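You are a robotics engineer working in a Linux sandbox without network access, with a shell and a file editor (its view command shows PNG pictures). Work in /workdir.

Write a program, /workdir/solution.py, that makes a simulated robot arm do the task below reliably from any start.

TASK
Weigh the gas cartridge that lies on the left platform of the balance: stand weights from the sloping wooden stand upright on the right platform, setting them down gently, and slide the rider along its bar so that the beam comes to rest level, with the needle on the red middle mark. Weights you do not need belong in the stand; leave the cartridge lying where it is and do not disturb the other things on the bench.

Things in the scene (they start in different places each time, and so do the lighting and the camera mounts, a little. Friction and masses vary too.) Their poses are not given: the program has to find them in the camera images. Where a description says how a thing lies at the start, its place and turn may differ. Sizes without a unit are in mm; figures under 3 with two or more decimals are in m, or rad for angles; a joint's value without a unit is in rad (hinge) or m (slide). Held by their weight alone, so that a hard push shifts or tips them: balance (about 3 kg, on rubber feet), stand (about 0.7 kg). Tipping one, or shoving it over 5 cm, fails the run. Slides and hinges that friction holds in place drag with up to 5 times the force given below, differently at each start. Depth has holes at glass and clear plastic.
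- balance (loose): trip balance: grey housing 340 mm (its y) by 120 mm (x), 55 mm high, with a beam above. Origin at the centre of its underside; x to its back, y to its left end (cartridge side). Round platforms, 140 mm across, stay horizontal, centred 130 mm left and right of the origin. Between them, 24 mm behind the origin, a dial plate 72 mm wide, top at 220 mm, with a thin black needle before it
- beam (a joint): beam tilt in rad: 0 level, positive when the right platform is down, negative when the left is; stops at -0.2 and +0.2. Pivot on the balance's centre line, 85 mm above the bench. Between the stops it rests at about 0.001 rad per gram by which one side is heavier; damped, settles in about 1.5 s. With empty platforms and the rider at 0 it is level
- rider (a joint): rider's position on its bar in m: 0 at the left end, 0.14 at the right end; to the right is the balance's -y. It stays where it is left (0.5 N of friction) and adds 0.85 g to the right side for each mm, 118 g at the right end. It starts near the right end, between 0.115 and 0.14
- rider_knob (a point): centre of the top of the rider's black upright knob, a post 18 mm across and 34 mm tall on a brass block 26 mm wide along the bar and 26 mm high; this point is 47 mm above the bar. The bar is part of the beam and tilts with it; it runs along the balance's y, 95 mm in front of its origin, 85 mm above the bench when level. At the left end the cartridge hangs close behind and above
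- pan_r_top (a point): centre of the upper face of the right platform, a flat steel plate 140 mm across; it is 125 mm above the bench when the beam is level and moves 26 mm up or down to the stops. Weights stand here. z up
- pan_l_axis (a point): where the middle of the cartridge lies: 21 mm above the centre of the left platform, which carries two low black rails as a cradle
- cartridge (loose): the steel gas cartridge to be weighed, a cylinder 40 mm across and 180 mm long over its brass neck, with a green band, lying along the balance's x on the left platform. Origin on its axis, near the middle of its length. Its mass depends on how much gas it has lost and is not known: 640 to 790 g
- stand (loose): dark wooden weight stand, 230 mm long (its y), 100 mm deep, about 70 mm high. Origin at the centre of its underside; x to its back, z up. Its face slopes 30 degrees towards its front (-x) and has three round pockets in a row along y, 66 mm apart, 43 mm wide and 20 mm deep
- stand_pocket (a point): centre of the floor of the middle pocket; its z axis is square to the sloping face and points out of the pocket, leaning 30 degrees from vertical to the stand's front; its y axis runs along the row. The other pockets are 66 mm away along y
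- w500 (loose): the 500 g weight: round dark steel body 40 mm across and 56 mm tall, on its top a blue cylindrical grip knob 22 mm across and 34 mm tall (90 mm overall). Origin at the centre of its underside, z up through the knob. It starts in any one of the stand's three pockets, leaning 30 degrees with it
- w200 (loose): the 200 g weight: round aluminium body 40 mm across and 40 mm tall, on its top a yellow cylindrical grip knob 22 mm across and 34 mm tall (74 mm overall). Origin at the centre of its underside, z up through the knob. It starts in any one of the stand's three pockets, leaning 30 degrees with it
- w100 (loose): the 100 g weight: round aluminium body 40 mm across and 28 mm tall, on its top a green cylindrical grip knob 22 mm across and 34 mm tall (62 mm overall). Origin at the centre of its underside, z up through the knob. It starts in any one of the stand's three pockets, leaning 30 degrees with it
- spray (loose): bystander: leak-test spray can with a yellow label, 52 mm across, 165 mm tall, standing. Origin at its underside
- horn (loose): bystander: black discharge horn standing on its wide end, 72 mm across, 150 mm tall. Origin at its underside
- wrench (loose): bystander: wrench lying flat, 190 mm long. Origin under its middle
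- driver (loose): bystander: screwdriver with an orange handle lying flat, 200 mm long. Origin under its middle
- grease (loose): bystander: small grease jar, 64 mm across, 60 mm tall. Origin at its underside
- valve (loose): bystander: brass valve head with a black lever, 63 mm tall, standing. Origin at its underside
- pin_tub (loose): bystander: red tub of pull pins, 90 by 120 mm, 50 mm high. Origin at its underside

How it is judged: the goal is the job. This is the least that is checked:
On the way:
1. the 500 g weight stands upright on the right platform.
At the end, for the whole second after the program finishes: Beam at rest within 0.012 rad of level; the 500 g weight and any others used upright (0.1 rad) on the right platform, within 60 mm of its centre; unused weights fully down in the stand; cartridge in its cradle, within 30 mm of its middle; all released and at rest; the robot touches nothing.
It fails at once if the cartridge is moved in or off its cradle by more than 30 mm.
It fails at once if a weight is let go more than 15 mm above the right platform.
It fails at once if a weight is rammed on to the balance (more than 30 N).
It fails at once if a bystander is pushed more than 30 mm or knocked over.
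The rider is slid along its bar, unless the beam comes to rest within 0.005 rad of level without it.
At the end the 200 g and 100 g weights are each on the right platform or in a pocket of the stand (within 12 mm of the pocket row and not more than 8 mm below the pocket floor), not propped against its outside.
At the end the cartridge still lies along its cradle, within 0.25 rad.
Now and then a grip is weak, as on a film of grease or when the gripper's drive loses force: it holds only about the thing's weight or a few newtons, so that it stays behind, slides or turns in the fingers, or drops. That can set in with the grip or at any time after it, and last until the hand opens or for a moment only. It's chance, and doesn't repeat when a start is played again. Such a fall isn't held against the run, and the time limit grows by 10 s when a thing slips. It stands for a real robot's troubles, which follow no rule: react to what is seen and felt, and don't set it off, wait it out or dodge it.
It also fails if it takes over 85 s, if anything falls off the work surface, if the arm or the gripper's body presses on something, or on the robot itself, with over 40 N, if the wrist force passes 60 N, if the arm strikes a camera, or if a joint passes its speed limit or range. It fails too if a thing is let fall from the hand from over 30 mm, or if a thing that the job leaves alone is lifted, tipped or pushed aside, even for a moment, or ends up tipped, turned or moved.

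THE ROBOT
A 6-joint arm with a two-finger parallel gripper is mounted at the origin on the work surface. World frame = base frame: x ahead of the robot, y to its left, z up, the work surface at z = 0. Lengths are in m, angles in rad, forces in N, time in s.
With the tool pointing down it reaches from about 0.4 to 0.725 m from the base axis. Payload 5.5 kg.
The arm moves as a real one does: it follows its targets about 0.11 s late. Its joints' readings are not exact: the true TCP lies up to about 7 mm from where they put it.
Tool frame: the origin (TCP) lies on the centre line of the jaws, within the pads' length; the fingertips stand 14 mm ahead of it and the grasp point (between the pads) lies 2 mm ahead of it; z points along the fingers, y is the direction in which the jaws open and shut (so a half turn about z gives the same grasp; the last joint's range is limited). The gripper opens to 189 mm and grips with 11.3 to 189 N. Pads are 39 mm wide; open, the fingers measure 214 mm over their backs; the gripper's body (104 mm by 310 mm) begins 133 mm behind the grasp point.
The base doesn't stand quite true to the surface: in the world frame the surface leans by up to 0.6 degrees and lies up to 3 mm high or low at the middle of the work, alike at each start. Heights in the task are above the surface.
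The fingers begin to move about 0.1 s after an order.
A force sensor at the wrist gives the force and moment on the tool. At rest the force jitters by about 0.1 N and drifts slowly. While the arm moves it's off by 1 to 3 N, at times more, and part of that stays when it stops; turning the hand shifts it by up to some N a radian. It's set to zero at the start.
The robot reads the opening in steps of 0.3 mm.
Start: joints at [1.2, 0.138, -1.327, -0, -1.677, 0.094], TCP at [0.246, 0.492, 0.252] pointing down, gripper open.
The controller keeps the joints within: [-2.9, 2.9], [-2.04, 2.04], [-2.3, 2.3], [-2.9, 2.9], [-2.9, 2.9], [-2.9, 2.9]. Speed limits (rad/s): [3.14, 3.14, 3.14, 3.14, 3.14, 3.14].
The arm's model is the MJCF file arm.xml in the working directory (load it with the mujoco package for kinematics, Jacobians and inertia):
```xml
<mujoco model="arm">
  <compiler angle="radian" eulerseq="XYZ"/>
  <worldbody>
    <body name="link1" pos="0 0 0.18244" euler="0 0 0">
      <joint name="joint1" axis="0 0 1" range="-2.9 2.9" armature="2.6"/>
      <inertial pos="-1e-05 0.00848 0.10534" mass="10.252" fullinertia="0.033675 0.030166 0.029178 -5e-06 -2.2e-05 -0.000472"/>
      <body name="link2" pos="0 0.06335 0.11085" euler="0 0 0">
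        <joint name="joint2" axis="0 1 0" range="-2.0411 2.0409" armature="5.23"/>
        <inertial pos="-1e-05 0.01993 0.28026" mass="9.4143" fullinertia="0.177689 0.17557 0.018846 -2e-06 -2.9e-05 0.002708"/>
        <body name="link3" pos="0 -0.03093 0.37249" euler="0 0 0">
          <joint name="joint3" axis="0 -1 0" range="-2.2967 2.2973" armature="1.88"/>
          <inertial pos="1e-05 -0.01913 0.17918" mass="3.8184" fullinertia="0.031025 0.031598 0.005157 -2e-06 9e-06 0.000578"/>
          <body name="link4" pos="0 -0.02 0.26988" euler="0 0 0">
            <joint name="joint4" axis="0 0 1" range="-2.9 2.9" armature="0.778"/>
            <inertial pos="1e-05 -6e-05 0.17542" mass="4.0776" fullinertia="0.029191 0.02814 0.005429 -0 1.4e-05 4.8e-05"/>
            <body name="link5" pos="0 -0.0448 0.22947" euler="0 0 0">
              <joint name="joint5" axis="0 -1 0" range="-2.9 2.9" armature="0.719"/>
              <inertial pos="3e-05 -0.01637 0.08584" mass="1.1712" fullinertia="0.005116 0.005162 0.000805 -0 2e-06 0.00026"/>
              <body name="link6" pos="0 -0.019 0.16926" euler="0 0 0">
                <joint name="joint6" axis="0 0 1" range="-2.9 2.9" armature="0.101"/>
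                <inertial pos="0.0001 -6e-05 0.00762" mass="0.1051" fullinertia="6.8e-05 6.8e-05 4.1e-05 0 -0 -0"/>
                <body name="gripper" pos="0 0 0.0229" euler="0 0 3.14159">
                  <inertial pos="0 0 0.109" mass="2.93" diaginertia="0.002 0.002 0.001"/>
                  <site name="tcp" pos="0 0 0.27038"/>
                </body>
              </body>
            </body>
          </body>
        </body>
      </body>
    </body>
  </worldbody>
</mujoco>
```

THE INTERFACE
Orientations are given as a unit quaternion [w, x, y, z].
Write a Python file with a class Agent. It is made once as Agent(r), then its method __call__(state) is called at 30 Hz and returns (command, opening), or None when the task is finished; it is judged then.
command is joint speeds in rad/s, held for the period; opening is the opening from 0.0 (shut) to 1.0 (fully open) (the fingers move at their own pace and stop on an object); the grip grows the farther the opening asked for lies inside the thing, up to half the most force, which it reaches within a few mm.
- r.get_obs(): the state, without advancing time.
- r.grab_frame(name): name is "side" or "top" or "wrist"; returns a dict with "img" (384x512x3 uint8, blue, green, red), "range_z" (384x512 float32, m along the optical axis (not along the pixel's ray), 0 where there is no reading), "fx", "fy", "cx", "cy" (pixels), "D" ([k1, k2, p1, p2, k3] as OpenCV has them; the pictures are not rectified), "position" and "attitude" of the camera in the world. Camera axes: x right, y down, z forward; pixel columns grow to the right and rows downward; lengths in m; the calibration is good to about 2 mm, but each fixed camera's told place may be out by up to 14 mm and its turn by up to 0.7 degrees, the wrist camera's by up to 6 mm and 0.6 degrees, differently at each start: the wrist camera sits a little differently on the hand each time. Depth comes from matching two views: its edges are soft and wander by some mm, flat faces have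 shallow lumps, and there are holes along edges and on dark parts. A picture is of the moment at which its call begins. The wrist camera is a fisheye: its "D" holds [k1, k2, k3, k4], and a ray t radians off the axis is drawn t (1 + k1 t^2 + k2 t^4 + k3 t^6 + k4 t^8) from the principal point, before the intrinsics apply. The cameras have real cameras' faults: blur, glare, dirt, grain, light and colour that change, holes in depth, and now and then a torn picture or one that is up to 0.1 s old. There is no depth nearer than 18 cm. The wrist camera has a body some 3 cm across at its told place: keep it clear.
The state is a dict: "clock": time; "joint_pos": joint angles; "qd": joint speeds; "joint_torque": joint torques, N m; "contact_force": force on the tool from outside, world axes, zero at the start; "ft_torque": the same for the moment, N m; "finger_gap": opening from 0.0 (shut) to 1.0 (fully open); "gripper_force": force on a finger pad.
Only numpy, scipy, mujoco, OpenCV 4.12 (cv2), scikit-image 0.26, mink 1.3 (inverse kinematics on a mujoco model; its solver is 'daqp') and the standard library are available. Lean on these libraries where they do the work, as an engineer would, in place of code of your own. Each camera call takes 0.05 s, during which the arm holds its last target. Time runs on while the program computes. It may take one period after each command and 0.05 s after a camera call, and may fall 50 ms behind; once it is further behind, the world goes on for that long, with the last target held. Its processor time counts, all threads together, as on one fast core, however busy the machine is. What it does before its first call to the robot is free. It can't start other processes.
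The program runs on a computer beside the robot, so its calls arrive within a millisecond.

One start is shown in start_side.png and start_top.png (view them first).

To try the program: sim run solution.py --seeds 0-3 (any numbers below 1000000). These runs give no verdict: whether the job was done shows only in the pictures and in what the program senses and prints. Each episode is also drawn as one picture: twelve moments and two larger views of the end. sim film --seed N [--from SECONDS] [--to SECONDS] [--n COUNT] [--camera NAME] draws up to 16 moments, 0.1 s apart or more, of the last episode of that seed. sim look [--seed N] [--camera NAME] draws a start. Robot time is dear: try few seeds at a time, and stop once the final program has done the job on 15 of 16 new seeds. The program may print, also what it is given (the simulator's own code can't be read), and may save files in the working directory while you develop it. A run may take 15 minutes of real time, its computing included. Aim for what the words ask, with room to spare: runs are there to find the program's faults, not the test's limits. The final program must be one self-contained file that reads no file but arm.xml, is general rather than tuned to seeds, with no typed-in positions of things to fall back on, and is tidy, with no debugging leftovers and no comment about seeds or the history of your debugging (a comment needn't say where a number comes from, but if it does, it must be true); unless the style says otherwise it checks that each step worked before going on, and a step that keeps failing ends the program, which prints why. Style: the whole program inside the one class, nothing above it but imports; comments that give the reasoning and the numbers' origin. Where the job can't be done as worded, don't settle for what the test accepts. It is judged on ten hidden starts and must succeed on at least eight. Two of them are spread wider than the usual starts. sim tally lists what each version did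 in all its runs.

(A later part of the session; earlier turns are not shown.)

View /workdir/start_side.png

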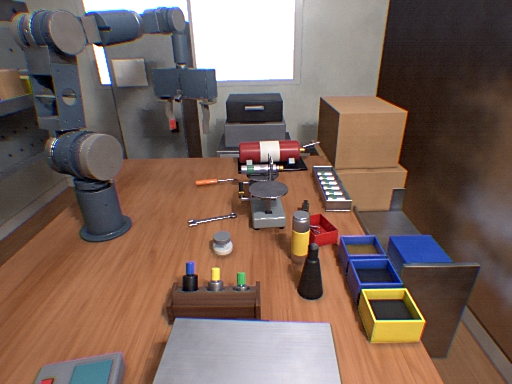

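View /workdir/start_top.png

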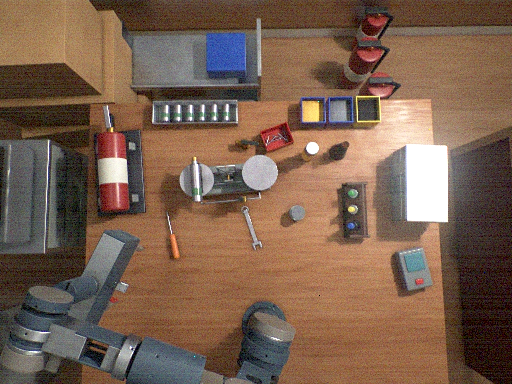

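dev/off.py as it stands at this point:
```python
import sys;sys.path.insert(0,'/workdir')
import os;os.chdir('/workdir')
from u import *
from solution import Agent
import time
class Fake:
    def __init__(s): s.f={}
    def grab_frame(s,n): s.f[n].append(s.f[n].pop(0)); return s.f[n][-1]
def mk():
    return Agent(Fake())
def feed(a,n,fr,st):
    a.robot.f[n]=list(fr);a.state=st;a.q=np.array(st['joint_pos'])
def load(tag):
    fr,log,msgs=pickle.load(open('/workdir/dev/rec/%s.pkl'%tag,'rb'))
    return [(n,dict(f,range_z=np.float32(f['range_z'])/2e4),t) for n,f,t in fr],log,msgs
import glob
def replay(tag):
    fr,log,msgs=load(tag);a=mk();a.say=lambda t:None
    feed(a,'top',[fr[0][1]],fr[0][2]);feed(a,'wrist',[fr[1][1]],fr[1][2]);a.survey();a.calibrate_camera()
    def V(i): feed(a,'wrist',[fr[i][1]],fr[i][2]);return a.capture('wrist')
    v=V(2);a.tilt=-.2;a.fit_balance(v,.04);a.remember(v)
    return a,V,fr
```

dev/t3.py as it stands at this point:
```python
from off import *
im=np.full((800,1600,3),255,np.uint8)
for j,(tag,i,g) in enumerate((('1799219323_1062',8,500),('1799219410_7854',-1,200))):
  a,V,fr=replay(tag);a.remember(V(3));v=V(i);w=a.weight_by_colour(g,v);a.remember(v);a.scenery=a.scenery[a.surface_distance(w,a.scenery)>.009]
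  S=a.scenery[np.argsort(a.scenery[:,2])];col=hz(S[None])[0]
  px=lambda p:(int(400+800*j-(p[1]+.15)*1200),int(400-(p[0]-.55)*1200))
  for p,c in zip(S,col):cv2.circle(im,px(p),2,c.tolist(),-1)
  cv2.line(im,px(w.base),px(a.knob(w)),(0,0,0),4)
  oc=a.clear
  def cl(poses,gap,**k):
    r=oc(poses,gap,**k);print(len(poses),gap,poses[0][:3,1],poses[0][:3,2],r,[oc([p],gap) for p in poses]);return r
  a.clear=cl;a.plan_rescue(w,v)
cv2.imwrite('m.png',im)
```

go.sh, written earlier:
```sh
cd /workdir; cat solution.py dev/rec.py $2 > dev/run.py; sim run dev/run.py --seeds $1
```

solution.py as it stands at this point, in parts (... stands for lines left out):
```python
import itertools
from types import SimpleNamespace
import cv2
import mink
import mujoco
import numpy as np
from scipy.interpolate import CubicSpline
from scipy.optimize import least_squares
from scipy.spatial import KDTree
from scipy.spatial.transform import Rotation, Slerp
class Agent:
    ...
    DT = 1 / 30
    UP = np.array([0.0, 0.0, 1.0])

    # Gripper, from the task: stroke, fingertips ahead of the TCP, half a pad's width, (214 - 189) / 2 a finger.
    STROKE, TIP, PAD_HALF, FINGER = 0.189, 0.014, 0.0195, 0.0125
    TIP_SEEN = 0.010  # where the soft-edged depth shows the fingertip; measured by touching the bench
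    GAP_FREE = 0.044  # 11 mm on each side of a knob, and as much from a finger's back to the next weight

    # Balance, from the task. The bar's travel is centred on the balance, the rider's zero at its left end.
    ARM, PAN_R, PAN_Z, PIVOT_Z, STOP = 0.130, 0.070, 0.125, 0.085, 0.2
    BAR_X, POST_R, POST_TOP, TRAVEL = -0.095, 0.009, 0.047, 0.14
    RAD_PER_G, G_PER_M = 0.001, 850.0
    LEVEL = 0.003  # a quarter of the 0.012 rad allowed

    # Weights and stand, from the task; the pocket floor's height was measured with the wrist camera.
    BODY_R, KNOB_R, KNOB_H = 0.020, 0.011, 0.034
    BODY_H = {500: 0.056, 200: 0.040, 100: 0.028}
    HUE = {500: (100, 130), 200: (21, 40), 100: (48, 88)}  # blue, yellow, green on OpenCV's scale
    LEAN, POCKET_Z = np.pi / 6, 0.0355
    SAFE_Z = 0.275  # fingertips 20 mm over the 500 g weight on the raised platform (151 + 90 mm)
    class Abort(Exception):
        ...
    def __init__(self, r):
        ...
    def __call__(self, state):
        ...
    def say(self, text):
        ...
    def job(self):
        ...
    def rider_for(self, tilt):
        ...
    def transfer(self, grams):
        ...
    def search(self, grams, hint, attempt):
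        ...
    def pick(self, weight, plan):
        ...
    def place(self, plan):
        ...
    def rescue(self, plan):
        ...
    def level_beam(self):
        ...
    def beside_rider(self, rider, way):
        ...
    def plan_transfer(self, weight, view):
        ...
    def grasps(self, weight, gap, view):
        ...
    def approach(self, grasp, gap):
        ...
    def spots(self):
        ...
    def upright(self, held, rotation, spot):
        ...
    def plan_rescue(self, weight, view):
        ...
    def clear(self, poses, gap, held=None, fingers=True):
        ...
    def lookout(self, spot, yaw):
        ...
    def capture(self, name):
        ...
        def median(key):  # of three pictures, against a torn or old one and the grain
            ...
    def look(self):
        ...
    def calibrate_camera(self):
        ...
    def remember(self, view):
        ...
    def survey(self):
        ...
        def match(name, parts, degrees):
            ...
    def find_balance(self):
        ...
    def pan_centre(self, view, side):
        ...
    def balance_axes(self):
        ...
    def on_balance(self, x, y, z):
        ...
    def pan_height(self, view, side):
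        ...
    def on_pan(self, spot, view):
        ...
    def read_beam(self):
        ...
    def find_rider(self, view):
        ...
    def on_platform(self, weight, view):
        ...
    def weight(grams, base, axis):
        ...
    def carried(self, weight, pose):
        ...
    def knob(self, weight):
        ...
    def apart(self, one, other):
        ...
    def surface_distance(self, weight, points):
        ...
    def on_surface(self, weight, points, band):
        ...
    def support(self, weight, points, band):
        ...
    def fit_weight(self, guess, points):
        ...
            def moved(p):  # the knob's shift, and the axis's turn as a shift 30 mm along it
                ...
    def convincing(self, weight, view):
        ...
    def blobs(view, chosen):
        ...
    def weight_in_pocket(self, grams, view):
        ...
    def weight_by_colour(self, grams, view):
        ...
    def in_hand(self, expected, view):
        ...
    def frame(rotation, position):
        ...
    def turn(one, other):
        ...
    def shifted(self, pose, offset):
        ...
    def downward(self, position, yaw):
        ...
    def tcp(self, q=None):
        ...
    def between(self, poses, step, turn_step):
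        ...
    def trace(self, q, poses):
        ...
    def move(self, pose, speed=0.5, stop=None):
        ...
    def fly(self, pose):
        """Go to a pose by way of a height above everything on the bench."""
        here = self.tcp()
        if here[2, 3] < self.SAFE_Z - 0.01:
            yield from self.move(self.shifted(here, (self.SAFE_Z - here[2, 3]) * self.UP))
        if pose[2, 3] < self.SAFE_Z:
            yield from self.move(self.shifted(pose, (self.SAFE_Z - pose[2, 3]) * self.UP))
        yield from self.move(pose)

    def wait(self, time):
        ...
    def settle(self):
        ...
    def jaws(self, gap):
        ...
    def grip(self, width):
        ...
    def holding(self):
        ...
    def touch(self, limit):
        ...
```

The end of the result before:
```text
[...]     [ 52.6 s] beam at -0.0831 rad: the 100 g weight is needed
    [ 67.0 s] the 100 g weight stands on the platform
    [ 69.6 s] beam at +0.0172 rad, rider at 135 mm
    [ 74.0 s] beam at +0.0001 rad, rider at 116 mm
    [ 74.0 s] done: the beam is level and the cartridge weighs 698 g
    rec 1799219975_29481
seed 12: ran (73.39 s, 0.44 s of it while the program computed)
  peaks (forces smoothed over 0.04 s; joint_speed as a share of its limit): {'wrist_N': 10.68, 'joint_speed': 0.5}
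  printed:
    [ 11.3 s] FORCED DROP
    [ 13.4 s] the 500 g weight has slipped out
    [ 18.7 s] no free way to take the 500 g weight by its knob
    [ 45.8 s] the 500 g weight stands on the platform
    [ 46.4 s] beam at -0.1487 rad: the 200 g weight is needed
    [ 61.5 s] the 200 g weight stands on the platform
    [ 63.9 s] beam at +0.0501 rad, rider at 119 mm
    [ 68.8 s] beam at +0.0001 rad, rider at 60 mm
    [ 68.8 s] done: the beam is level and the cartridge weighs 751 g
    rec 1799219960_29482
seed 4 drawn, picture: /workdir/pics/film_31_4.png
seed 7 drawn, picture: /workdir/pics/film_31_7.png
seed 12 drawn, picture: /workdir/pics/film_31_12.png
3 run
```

```bash
cd /workdir; python - <<'E'
s=open('solution.py').read()
i=s.index("        if pose[2, 3] < self.SAFE_Z:");j=s.index("    def wait(")
s=s[:i]+'''        high = self.shifted(pose, max(self.SAFE_Z - pose[2, 3], 0) * self.UP)
        if self.trace(self.q, [high]) is None:  # the short turn passes the last joint's limit: go by its middle
            position = self.tcp()[:3, 3]
            yield from self.move(self.downward(position, np.arctan2(position[1], position[0])))
        yield from self.move(high)
        if pose[2, 3] < high[2, 3]:
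            yield from self.move(pose)

'''+s[j:]
open('solution.py','w').write(s)
E
bash dev/go.sh 4 dev/resc.py; cd dev; cat > t3.py <<'E'
from off import *
I=[]
for tag in['1799219975_29481','1799219960_29482',sorted(glob.glob('dev/rec/*'))[-1][8:-4]]:
    fr,log,msgs=load(tag);im=fr[-1][1]['img'];I.append(np.vstack([im,cv2.resize(im[50:178,0:128],None,fx=4,fy=4,interpolation=cv2.INTER_CUBIC)]))
cv2.imwrite('m.png',np.hstack(I))
E
python t3.py
```

View /workdir/m.png

```text
seed 4: ran (76.11 s, 0.44 s of it while the program computed)
  peaks (forces smoothed over 0.04 s; joint_speed as a share of its limit): {'wrist_N': 11.86, 'joint_speed': 0.51}
  printed:
    [ 11.5 s] FORCED DROP
    [ 13.5 s] the 500 g weight has slipped out
    [ 19.0 s] no free way to take the 500 g weight by its knob
    [ 46.8 s] the 500 g weight stands on the platform
    [ 47.4 s] beam at -0.0930 rad: the 100 g weight is needed
    [ 64.7 s] the 100 g weight stands on the platform
    [ 67.2 s] beam at +0.0075 rad, rider at 119 mm
    [ 71.5 s] beam at +0.0004 rad, rider at 111 mm
    [ 71.5 s] done: the beam is level and the cartridge weighs 694 g
    rec 1799220139_10426
seed 4 drawn, picture: /workdir/pics/film_32_4.png
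1 run
```

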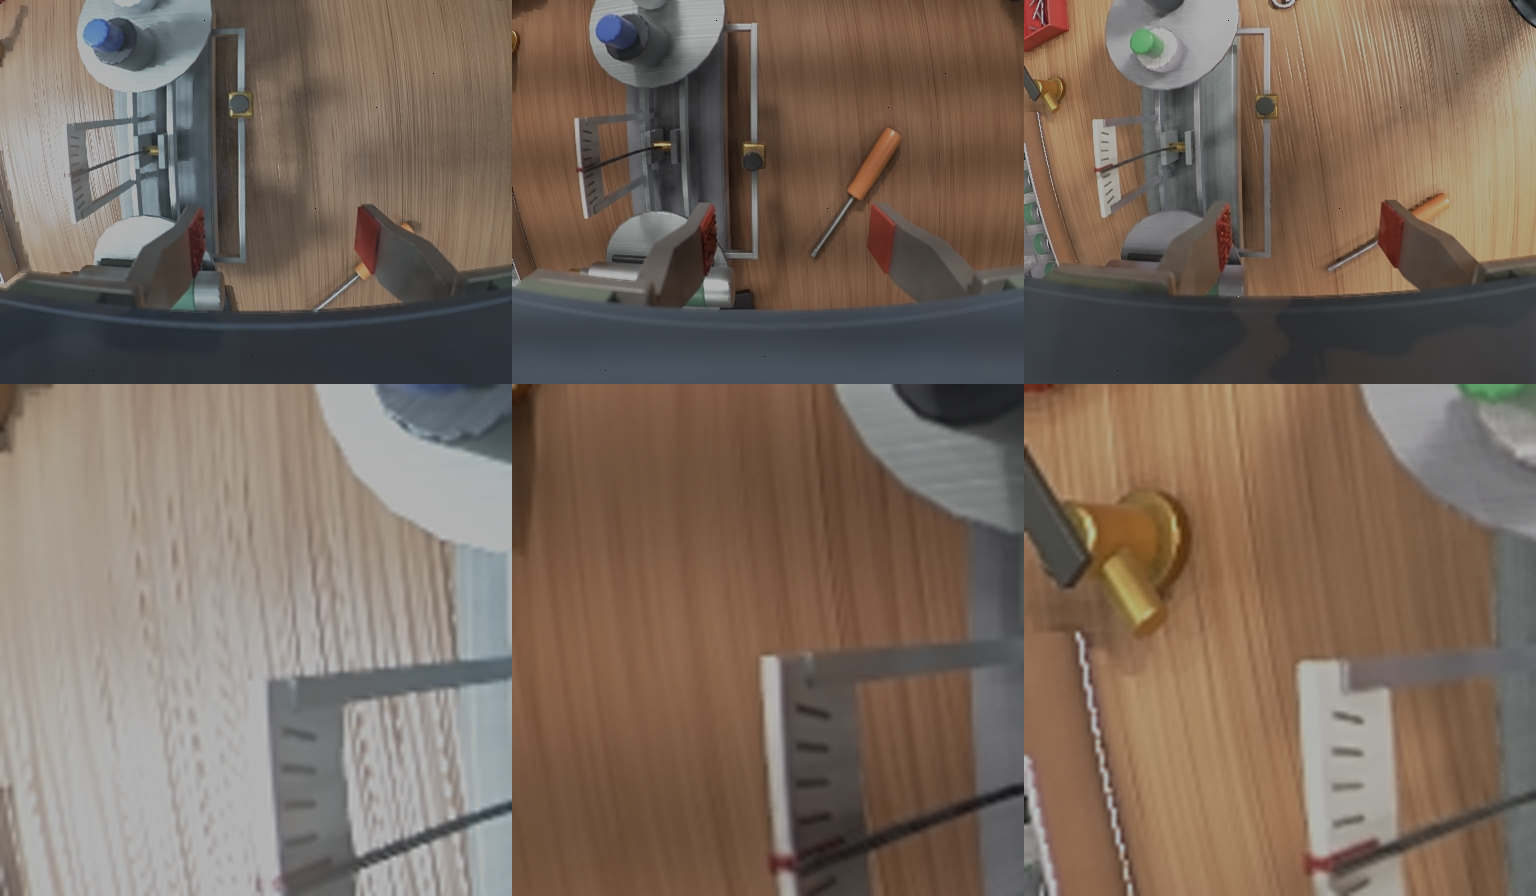

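```bash
cd /workdir; cat > dev/dial.py <<'E'

_B2=Agent
class Agent(_B2):
    def job(s):
        yield from super().job()
        s.gap=.15
        yield from s.fly(s.downward(s.on_balance(-.13,.092,.2),s.yaw-np.pi/2))
        yield from s.look()
E
bash dev/go.sh 4 dev/dial.py | tail -5; cd dev; python -c "
from off import *
fr,log,msgs=load(sorted(glob.glob('dev/rec/*'))[-1][8:-4]);im=fr[-1][1]['img']
cv2.imwrite('m.png',cv2.resize(im[40:170,50:190],None,fx=6,fy=6,interpolation=cv2.INTER_CUBIC))"; cd ..; sim run solution.py --seeds 100-107
```

View /workdir/m.png

```text
    [ 38.2 s] beam at +0.0002 rad, rider at 111 mm
    [ 38.2 s] done: the beam is level and the cartridge weighs 694 g
    rec 1799220249_16159
seed 4 drawn, picture: /workdir/pics/film_33_4.png
1 run
seed 100: ran (39.49 s, 0.28 s of it while the program computed)
  peaks (forces smoothed over 0.04 s; joint_speed as a share of its limit): {'wrist_N': 8.14, 'joint_speed': 0.41}
  printed:
    [ 15.6 s] the 500 g weight stands on the platform
    [ 16.2 s] beam at -0.0363 rad: the 100 g weight is needed
    [ 30.0 s] the 100 g weight stands on the platform
    [ 32.8 s] beam at +0.0634 rad, rider at 137 mm
    [ 38.0 s] beam at +0.0004 rad, rider at 64 mm
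    [ 38.0 s] done: the beam is level and the cartridge weighs 654 g
seed 101: ran (39.91 s, 0.47 s of it while the program computed)
  peaks (forces smoothed over 0.04 s; joint_speed as a share of its limit): {'wrist_N': 8.59, 'joint_speed': 0.46}
  printed:
    [ 16.7 s] the 500 g weight stands on the platform
    [ 17.3 s] beam at -0.0454 rad: the 100 g weight is needed
    [ 30.8 s] the 100 g weight stands on the platform
    [ 33.5 s] beam at +0.0551 rad, rider at 123 mm
    [ 38.5 s] beam at -0.0002 rad, rider at 60 mm
    [ 38.5 s] done: the beam is level and the cartridge weighs 651 g
seed 102: ran (37.29 s, 0.33 s of it while the program computed)
  peaks (forces smoothed over 0.04 s; joint_speed as a share of its limit): {'wrist_N': 8.48, 'joint_speed': 0.36}
  printed:
    [ 15.9 s] the 500 g weight stands on the platform
    [ 16.5 s] beam at -0.0816 rad: the 100 g weight is needed
    [ 29.1 s] the 100 g weight stands on the platform
    [ 31.4 s] beam at +0.0181 rad, rider at 128 mm
    [ 35.8 s] beam at +0.0006 rad, rider at 108 mm
    [ 35.8 s] done: the beam is level and the cartridge weighs 691 g
seed 103: ran (38.33 s, 0.23 s of it while the program computed)
  peaks (forces smoothed over 0.04 s; joint_speed as a share of its limit): {'wrist_N': 8.32, 'joint_speed': 0.44}
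  printed:
    [ 11.7 s] the weight has turned in the fingers
    [ 16.3 s] the 500 g weight stands on the platform
    [ 16.9 s] beam at -0.1723 rad: the 200 g weight is needed
    [ 29.3 s] the 200 g weight stands on the platform
    [ 32.2 s] beam at +0.0269 rad, rider at 131 mm
    [ 36.9 s] beam at -0.0005 rad, rider at 100 mm
    [ 36.9 s] done: the beam is level and the cartridge weighs 785 g
seed 104: ran (40.13 s, 0.5 s of it while the program computed)
  peaks (forces smoothed over 0.04 s; joint_speed as a share of its limit): {'wrist_N': 9.77, 'joint_speed': 0.44}
  printed:
    [ 16.5 s] the 500 g weight stands on the platform
    [ 17.1 s] beam at -0.0485 rad: the 100 g weight is needed
    [ 31.0 s] the 100 g weight stands on the platform
    [ 33.8 s] beam at +0.0521 rad, rider at 126 mm
    [ 38.7 s] beam at +0.0013 rad, rider at 66 mm
    [ 38.7 s] done: the beam is level and the cartridge weighs 655 g
seed 105: ran (37.81 s, 0.19 s of it while the program computed)
  peaks (forces smoothed over 0.04 s; joint_speed as a share of its limit): {'wrist_N': 8.48, 'joint_speed': 0.44}
  printed:
    [ 15.7 s] the 500 g weight stands on the platform
    [ 16.3 s] beam at -0.1631 rad: the 200 g weight is needed
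    [ 29.2 s] the 200 g weight stands on the platform
    [ 31.8 s] beam at +0.0344 rad, rider at 128 mm
    [ 36.4 s] beam at -0.0001 rad, rider at 88 mm
    [ 36.4 s] done: the beam is level and the cartridge weighs 775 g
seed 106: ran (38.88 s, 0.19 s of it while the program computed)
  peaks (forces smoothed over 0.04 s; joint_speed as a share of its limit): {'wrist_N': 7.91, 'joint_speed': 0.47}
  printed:
    [ 16.1 s] the 500 g weight stands on the platform
    [ 16.7 s] beam at -0.1240 rad: the 200 g weight is needed
    [ 29.1 s] the 200 g weight stands on the platform
    [ 32.0 s] beam at +0.0779 rad, rider at 119 mm
    [ 37.4 s] beam at -0.0014 rad, rider at 28 mm
    [ 37.4 s] done: the beam is level and the cartridge weighs 725 g
seed 107: ran (42.68 s, 0.36 s of it while the program computed)
  peaks (forces smoothed over 0.04 s; joint_speed as a share of its limit): {'wrist_N': 8.36, 'joint_speed': 0.48}
  printed:
    [ 17.6 s] the 500 g weight stands on the platform
    [ 18.2 s] beam at -0.1034 rad: the 200 g weight is needed
    [ 32.8 s] the 200 g weight stands on the platform
    [ 35.3 s] beam at +0.0964 rad, rider at 138 mm
    [ 41.2 s] beam at -0.0010 rad, rider at 26 mm
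    [ 41.2 s] done: the beam is level and the cartridge weighs 723 g
seed 100 drawn, picture: /workdir/pics/film_41_100.png
seed 101 drawn, picture: /workdir/pics/film_41_101.png
seed 102 drawn, picture: /workdir/pics/film_41_102.png
seed 103 drawn, picture: /workdir/pics/film_41_103.png
seed 104 drawn, picture: /workdir/pics/film_41_104.png
seed 105 drawn, picture: /workdir/pics/film_41_105.png
seed 106 drawn, picture: /workdir/pics/film_41_106.png
seed 107 drawn, picture: /workdir/pics/film_41_107.png
8 run
Traceback (most recent call last):
  File "<string>", line 2, in <module>
    from off import *
  File "/workdir/dev/off.py", line 3, in <module>
    from u import *
ModuleNotFoundError: No module named 'u'
```

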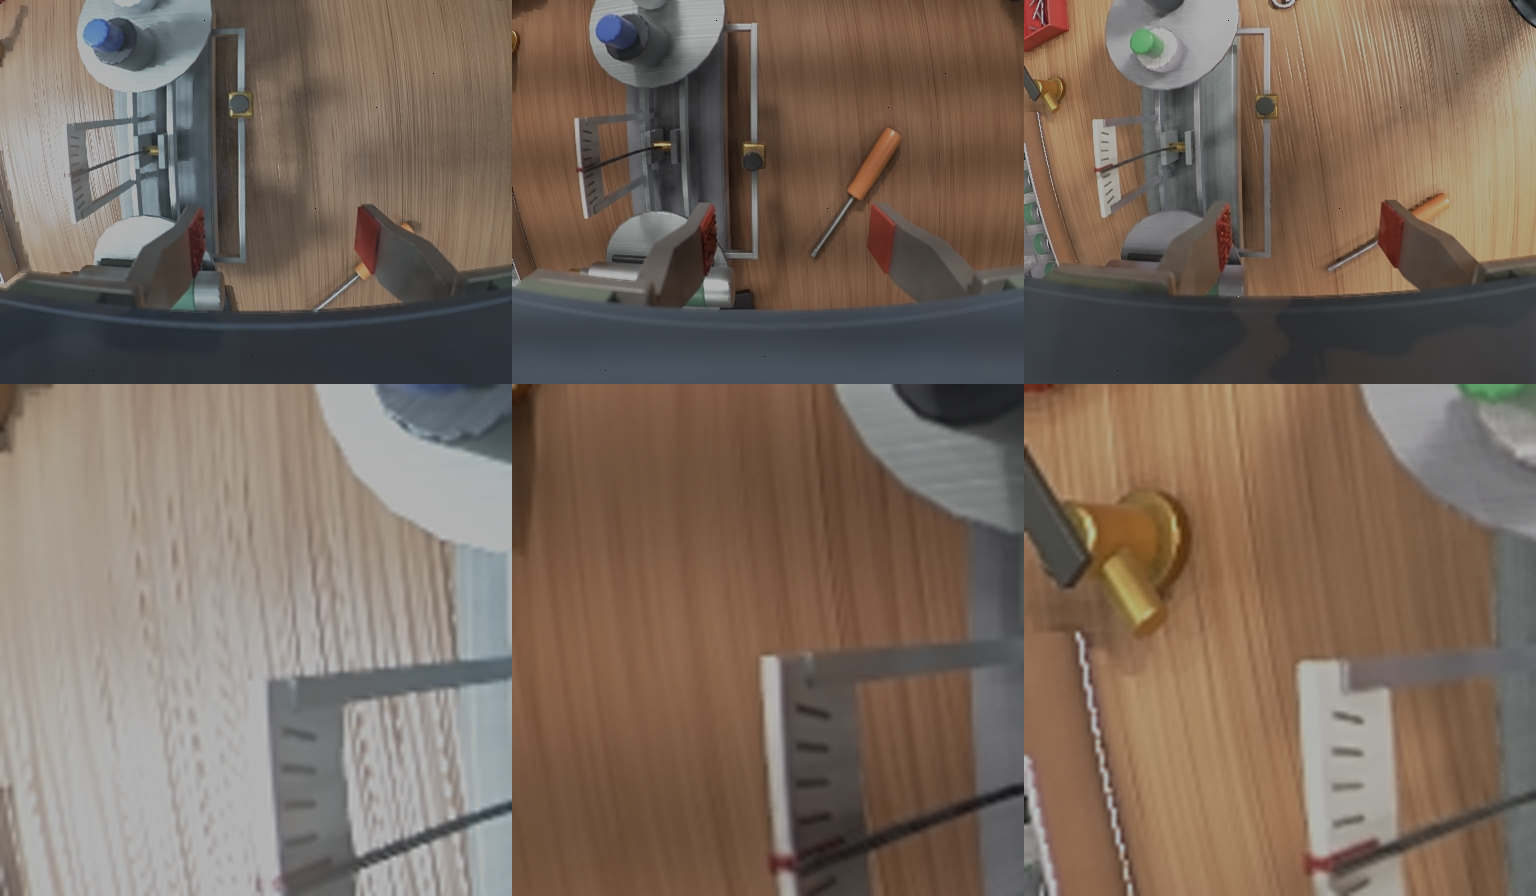

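```bash
cd /workdir/dev; cat > t3.py <<'E'
from off import *
fr,log,msgs=load('1799220249_16159');im=fr[-1][1]['img']
cv2.imwrite('m.png',cv2.resize(im[40:170,50:190],None,fx=6,fy=6,interpolation=cv2.INTER_CUBIC))
E
python t3.py; cd ..; sim run solution.py --seeds 108-115; python - <<'E'
import cv2,glob,numpy as np
for name,rng in(('e1',range(100,108)),('e2',range(108,116))):
    I=[cv2.resize(cv2.imread(glob.glob(f'pics/film_*_{s}.png')[0])[675:],None,fx=.75,fy=.75,interpolation=cv2.INTER_AREA) for s in rng]
    cv2.imwrite(f'dev/{name}.png',np.vstack([np.hstack(I[i:i+2]) for i in range(0,8,2)]))
E
```

View /workdir/m.png

View /workdir/dev/e1.png

View /workdir/dev/e2.png

```text
seed 108: ran (41.33 s, 0.31 s of it while the program computed)
  peaks (forces smoothed over 0.04 s; joint_speed as a share of its limit): {'wrist_N': 8.32, 'joint_speed': 0.45}
  printed:
    [ 16.7 s] the 500 g weight stands on the platform
    [ 17.3 s] beam at -0.0451 rad: the 100 g weight is needed
    [ 31.7 s] the 100 g weight stands on the platform
    [ 34.8 s] beam at +0.0567 rad, rider at 137 mm
    [ 39.9 s] beam at +0.0003 rad, rider at 72 mm
    [ 39.9 s] done: the beam is level and the cartridge weighs 661 g
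seed 109: ran (39.93 s, 0.62 s of it while the program computed)
  peaks (forces smoothed over 0.04 s; joint_speed as a share of its limit): {'wrist_N': 8.18, 'joint_speed': 0.39}
  printed:
    [ 17.0 s] the 500 g weight stands on the platform
    [ 17.5 s] beam at -0.0596 rad: the 100 g weight is needed
    [ 31.2 s] the 100 g weight stands on the platform
    [ 33.6 s] beam at +0.0425 rad, rider at 126 mm
    [ 38.5 s] beam at +0.0000 rad, rider at 76 mm
    [ 38.5 s] done: the beam is level and the cartridge weighs 665 g
seed 110: ran (46.21 s, 0.16 s of it while the program computed)
  peaks (forces smoothed over 0.04 s; joint_speed as a share of its limit): {'wrist_N': 8.21, 'joint_speed': 0.43}
  printed:
    [  9.4 s] the grip on the 500 g weight failed
    [ 23.2 s] the 500 g weight stands on the platform
    [ 23.8 s] beam at -0.0850 rad: the 100 g weight is needed
    [ 37.8 s] the 100 g weight stands on the platform
    [ 40.3 s] beam at +0.0146 rad, rider at 132 mm
    [ 44.8 s] beam at -0.0002 rad, rider at 115 mm
    [ 44.8 s] done: the beam is level and the cartridge weighs 698 g
seed 111: ran (39.08 s, 0.36 s of it while the program computed)
  peaks (forces smoothed over 0.04 s; joint_speed as a share of its limit): {'wrist_N': 8.14, 'joint_speed': 0.42}
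  printed:
    [ 16.0 s] the 500 g weight stands on the platform
    [ 16.6 s] beam at -0.1376 rad: the 200 g weight is needed
    [ 29.9 s] the 200 g weight stands on the platform
    [ 32.4 s] beam at +0.0629 rad, rider at 139 mm
    [ 37.6 s] beam at -0.0001 rad, rider at 65 mm
    [ 37.6 s] done: the beam is level and the cartridge weighs 756 g
seed 112: ran (40.14 s, 0.17 s of it while the program computed)
  peaks (forces smoothed over 0.04 s; joint_speed as a share of its limit): {'wrist_N': 8.16, 'joint_speed': 0.41}
  printed:
    [ 16.2 s] the 500 g weight stands on the platform
    [ 16.8 s] beam at -0.1137 rad: the 200 g weight is needed
    [ 30.6 s] the 200 g weight stands on the platform
    [ 33.1 s] beam at +0.0868 rad, rider at 120 mm
    [ 38.7 s] beam at -0.0010 rad, rider at 19 mm
    [ 38.7 s] done: the beam is level and the cartridge weighs 717 g
seed 113: ran (40.56 s, 0.19 s of it while the program computed)
  peaks (forces smoothed over 0.04 s; joint_speed as a share of its limit): {'wrist_N': 8.18, 'joint_speed': 0.42}
  printed:
    [ 16.5 s] the 500 g weight stands on the platform
    [ 17.0 s] beam at -0.1278 rad: the 200 g weight is needed
    [ 30.8 s] the 200 g weight stands on the platform
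    [ 33.4 s] beam at +0.0733 rad, rider at 118 mm
    [ 39.1 s] beam at +0.0007 rad, rider at 34 mm
    [ 39.1 s] done: the beam is level and the cartridge weighs 728 g
seed 114: ran (38.13 s, 0.51 s of it while the program computed)
  peaks (forces smoothed over 0.04 s; joint_speed as a share of its limit): {'wrist_N': 7.76, 'joint_speed': 0.42}
  printed:
    [ 15.8 s] the 500 g weight stands on the platform
    [ 16.3 s] beam at -0.1451 rad: the 200 g weight is needed
    [ 29.1 s] the 200 g weight stands on the platform
    [ 31.6 s] beam at +0.0556 rad, rider at 128 mm
    [ 36.7 s] beam at +0.0006 rad, rider at 64 mm
    [ 36.7 s] done: the beam is level and the cartridge weighs 754 g
seed 115: ran (40.02 s, 0.42 s of it while the program computed)
  peaks (forces smoothed over 0.04 s; joint_speed as a share of its limit): {'wrist_N': 8.29, 'joint_speed': 0.46}
  printed:
    [ 16.3 s] the 500 g weight stands on the platform
    [ 16.9 s] beam at -0.1709 rad: the 200 g weight is needed
    [ 31.3 s] the 200 g weight stands on the platform
    [ 34.2 s] beam at +0.0261 rad, rider at 125 mm
    [ 38.6 s] beam at -0.0002 rad, rider at 95 mm
    [ 38.6 s] done: the beam is level and the cartridge weighs 781 g
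seed 108 drawn, picture: /workdir/pics/film_49_108.png
seed 109 drawn, picture: /workdir/pics/film_49_109.png
seed 110 drawn, picture: /workdir/pics/film_49_110.png
seed 111 drawn, picture: /workdir/pics/film_49_111.png
seed 112 drawn, picture: /workdir/pics/film_49_112.png
seed 113 drawn, picture: /workdir/pics/film_49_113.png
seed 114 drawn, picture: /workdir/pics/film_49_114.png
seed 115 drawn, picture: /workdir/pics/film_49_115.png
8 run
```

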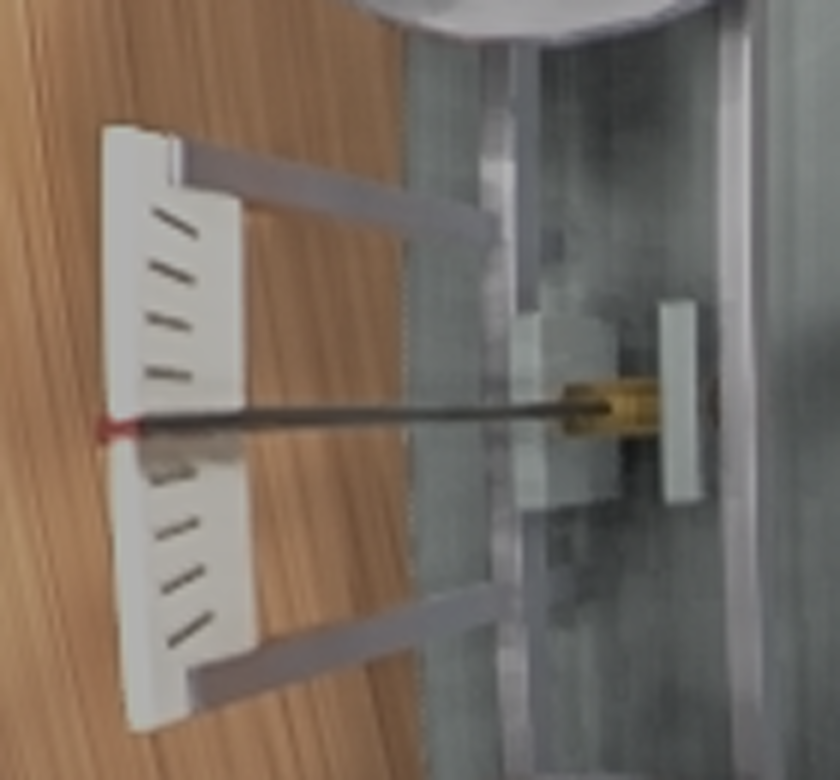

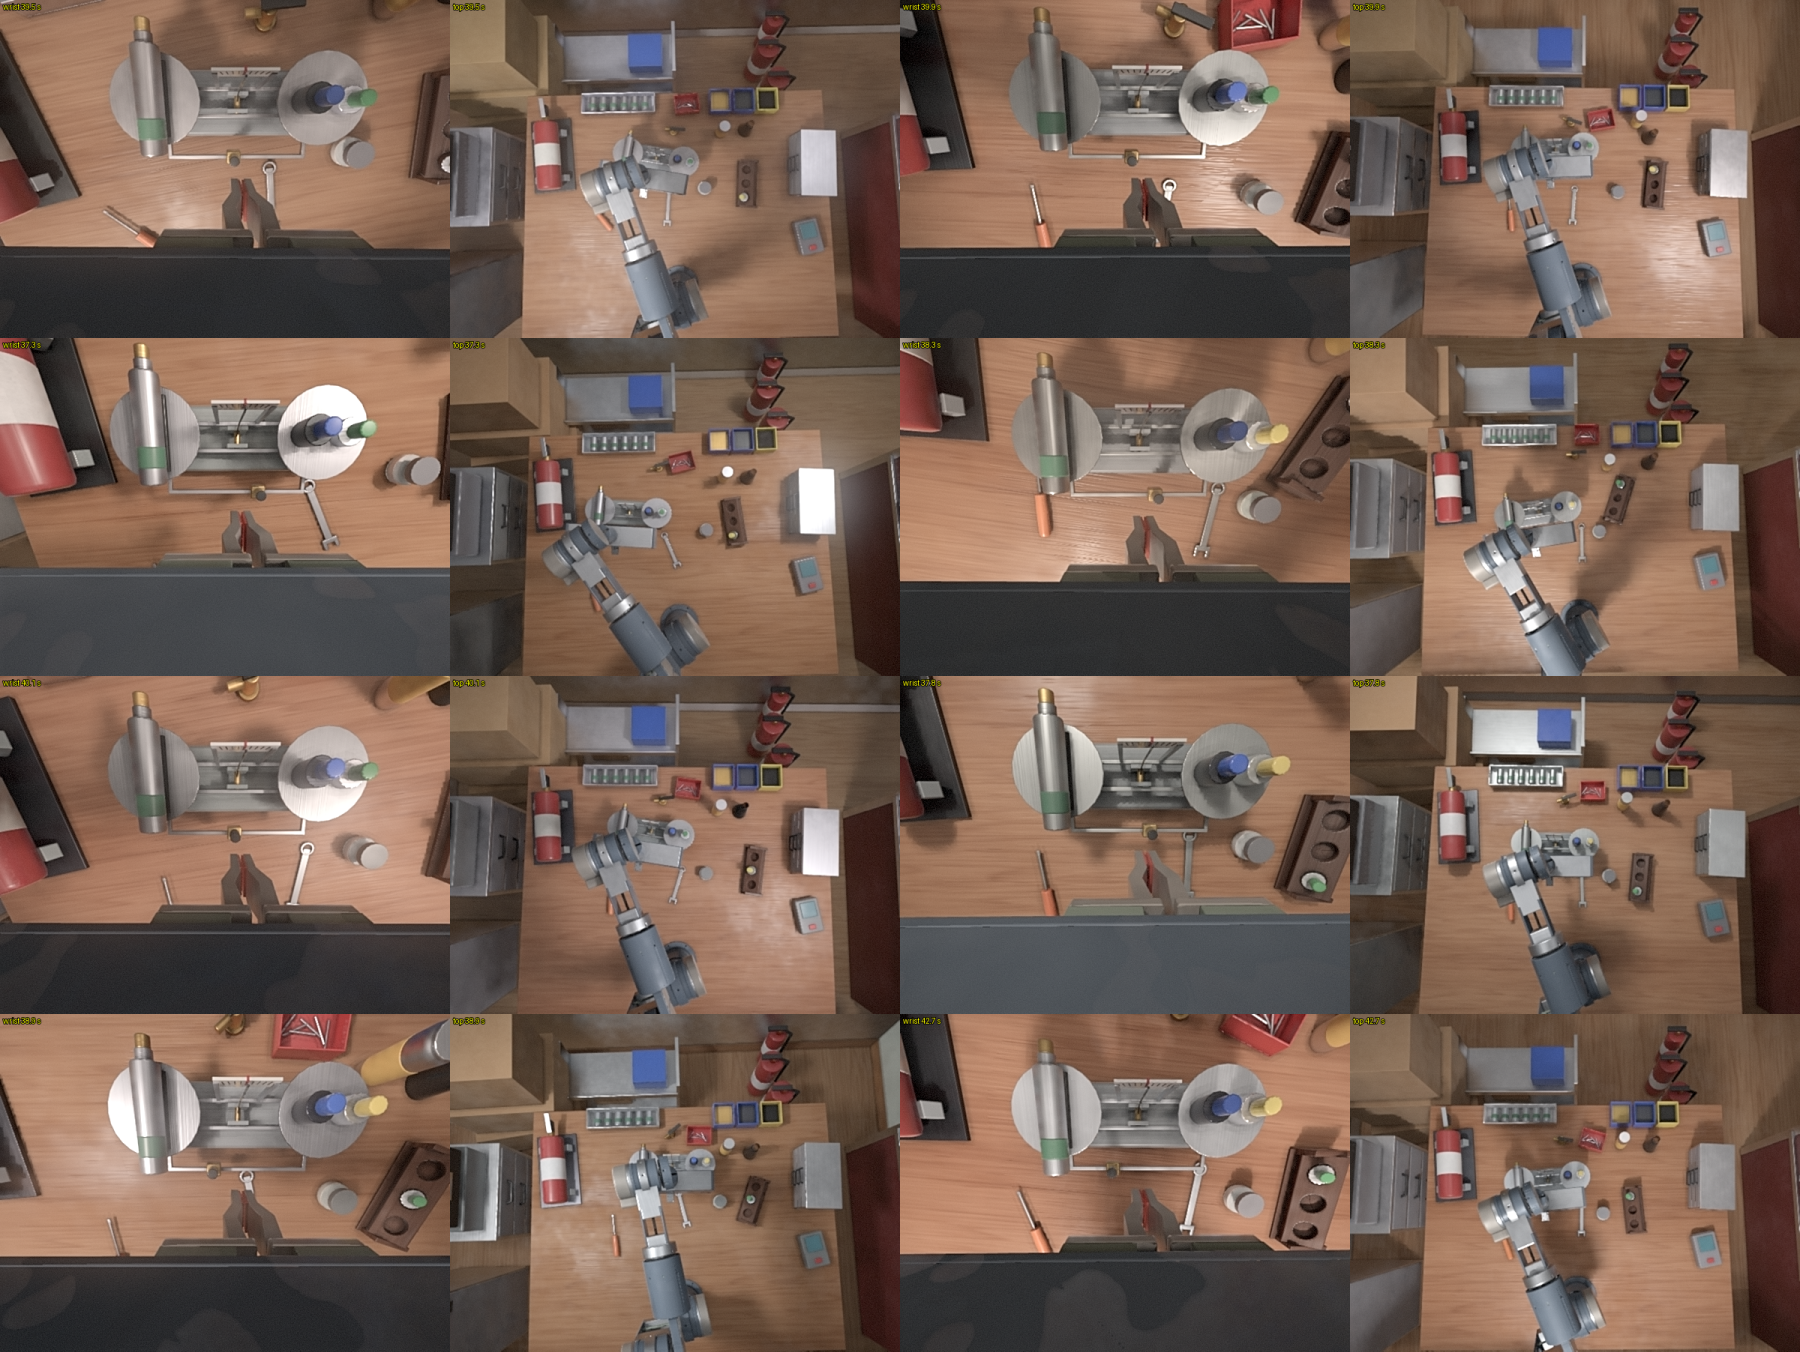

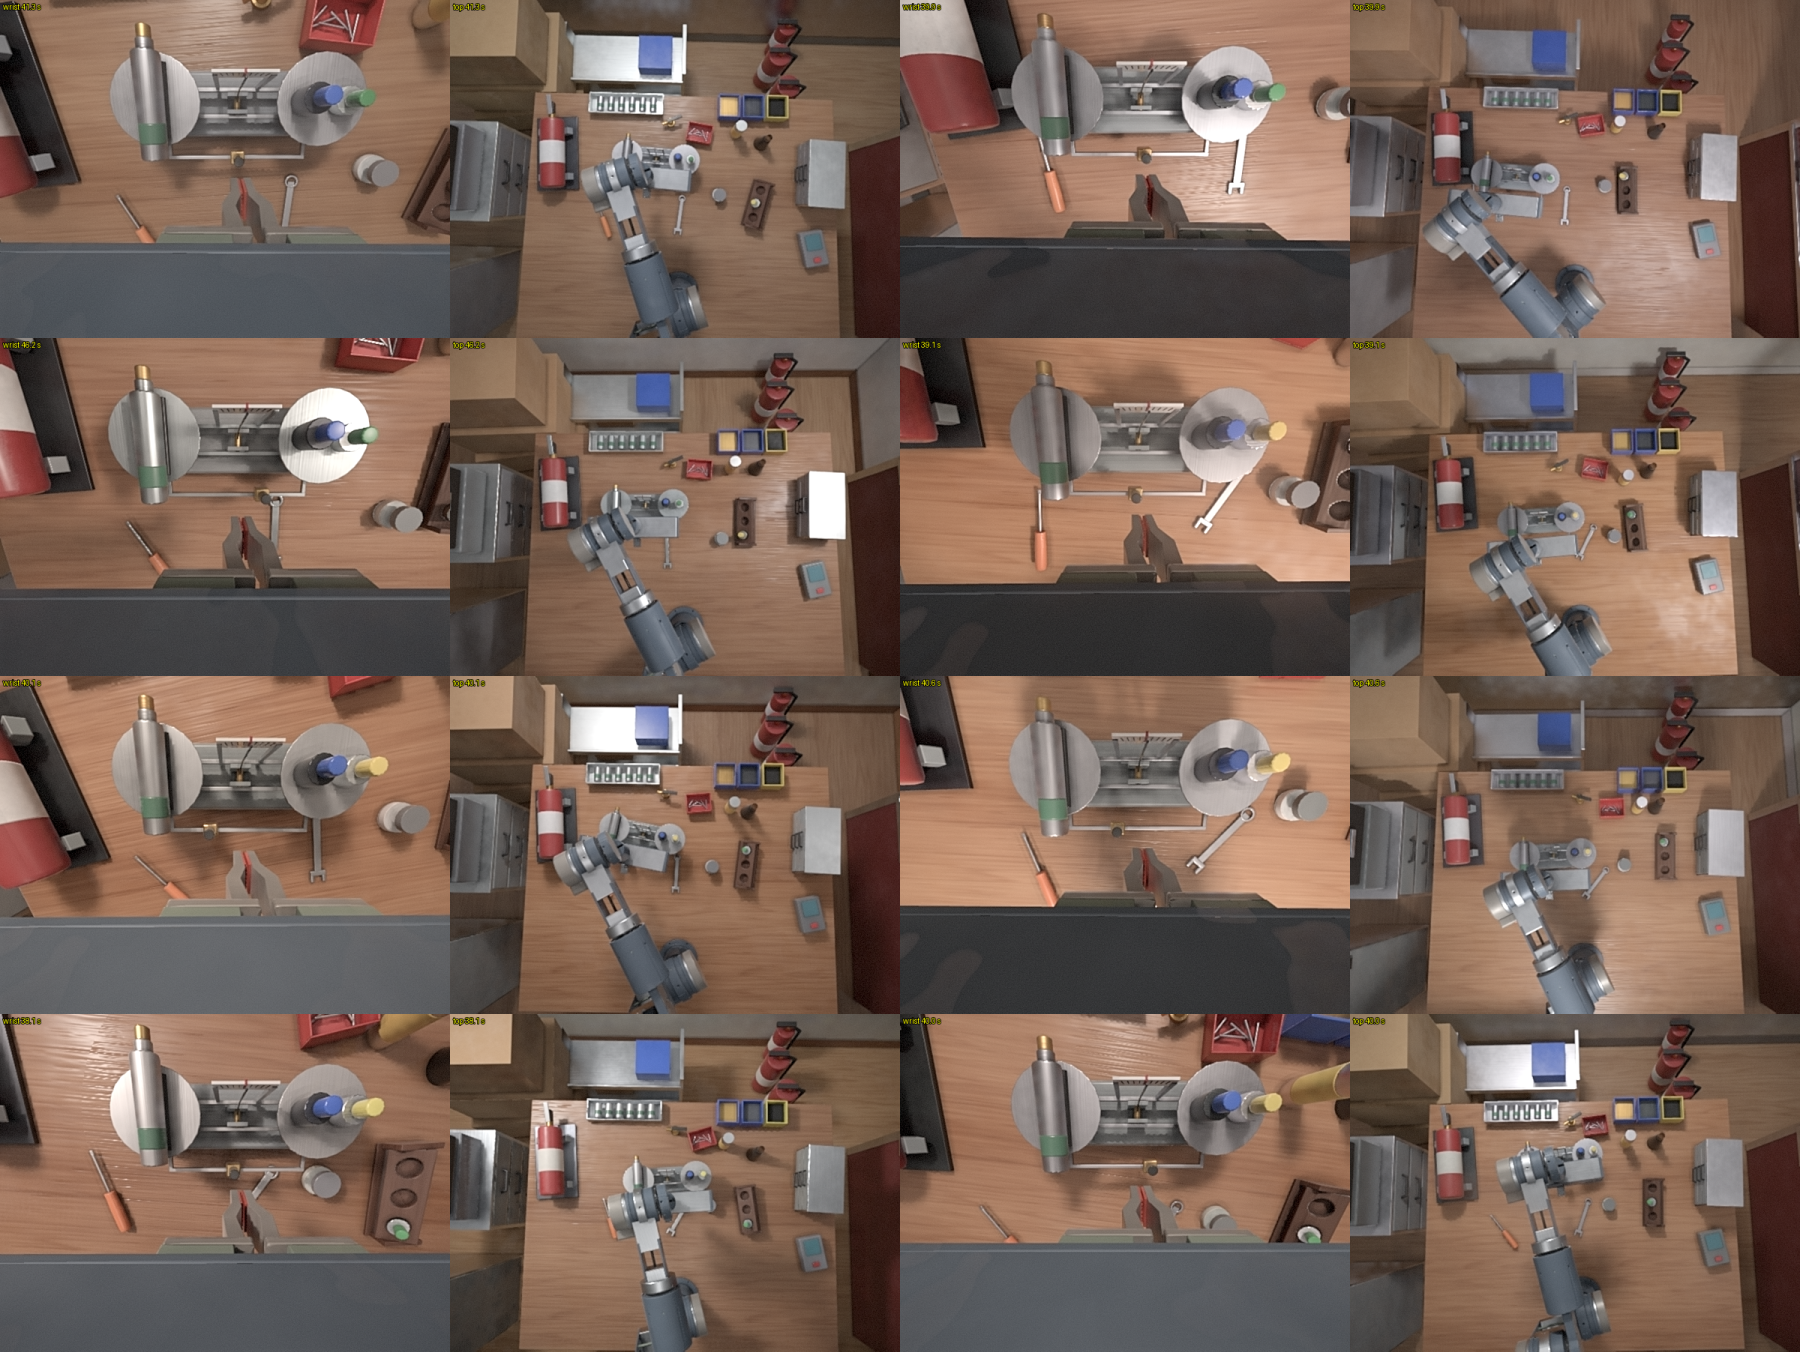

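```bash
cd /workdir; python - <<'E'
import ast
a=open('solution.py').read()
b=a.replace("# Balance, from the task. The bar's travel is centred on the balance, the rider's zero at its left end.","# Balance, from the task. That the rider's travel is centred on the balance was measured at its right stop.")
assert a!=b and ast.dump(ast.parse(a))==ast.dump(ast.parse(b)); open('solution.py','w').write(b)
E
rm -rf dev/rec/* m.png m2.png __pycache__; sim tally | tail -25
```

```text
versions 1-3: 3 runs
version 4, dev/run.py: 4 runs, on seeds 2-5; peak wrist force 69 N, highest fall 0 mm, largest shift of a thing to be left alone 0 mm
version 5, dev/run.py: 3 runs, on seeds 2,4-5; peak wrist force 12 N, highest fall 0 mm, largest shift of a thing to be left alone 0 mm
version 6, dev/run.py: 1 runs, on seeds 4; peak wrist force 8 N, highest fall 139 mm, largest shift of a thing to be left alone 0 mm
version 7, dev/run.py: 1 runs, on seeds 4; peak wrist force 9 N, highest fall 139 mm, largest shift of a thing to be left alone 0 mm
version 8, dev/run.py: 3 runs, on seeds 4,6-7; peak wrist force 8 N, highest fall 158 mm, largest shift of a thing to be left alone 0 mm
version 9, dev/run.py: 8 runs, on seeds 6-13; peak wrist force 9 N, highest fall 0 mm, largest shift of a thing to be left alone 0 mm
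version 10, dev/run.py: 2 runs, on seeds 8,10; peak wrist force 10 N, highest fall 64 mm, largest shift of a thing to be left alone 11 mm
version 11, dev/run.py: 3 runs, on seeds 4,6-7; peak wrist force 8 N, highest fall 140 mm, largest shift of a thing to be left alone 0 mm
version 12, dev/run.py: 3 runs, on seeds 4,7,12; peak wrist force 11 N, highest fall 154 mm, largest shift of a thing to be left alone 0 mm
version 13, dev/run.py: 1 runs, on seeds 4; peak wrist force 12 N, highest fall 140 mm, largest shift of a thing to be left alone 0 mm
version 14, dev/run.py: 1 runs, on seeds 4; peak wrist force 9 N, highest fall 0 mm, largest shift of a thing to be left alone 0 mm
version 15, solution.py: 16 runs, on seeds 100-115; peak wrist force 10 N, highest fall 0 mm, largest shift of a thing to be left alone 0 mm
The program as it stands hasn't run.
```

```bash
cd /workdir; sim run solution.py --seeds 116; sim tally | tail -2
```

```text
seed 116: ran (39.3 s, 0.33 s of it while the program computed)
  peaks (forces smoothed over 0.04 s; joint_speed as a share of its limit): {'wrist_N': 8.24, 'joint_speed': 0.45}
  printed:
    [ 15.5 s] the 500 g weight stands on the platform
    [ 16.0 s] beam at -0.0408 rad: the 100 g weight is needed
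    [ 29.6 s] the 100 g weight stands on the platform
    [ 32.7 s] beam at +0.0614 rad, rider at 129 mm
    [ 37.9 s] beam at +0.0001 rad, rider at 58 mm
    [ 37.9 s] done: the beam is level and the cartridge weighs 649 g
seed 116 drawn, picture: /workdir/pics/film_50_116.png
1 run
version 15, solution.py: 16 runs, on seeds 100-115; peak wrist force 10 N, highest fall 0 mm, largest shift of a thing to be left alone 0 mm
version 16, solution.py as it stands: 1 runs, on seeds 116; peak wrist force 8 N, highest fall 0 mm, largest shift of a thing to be left alone 0 mm
```

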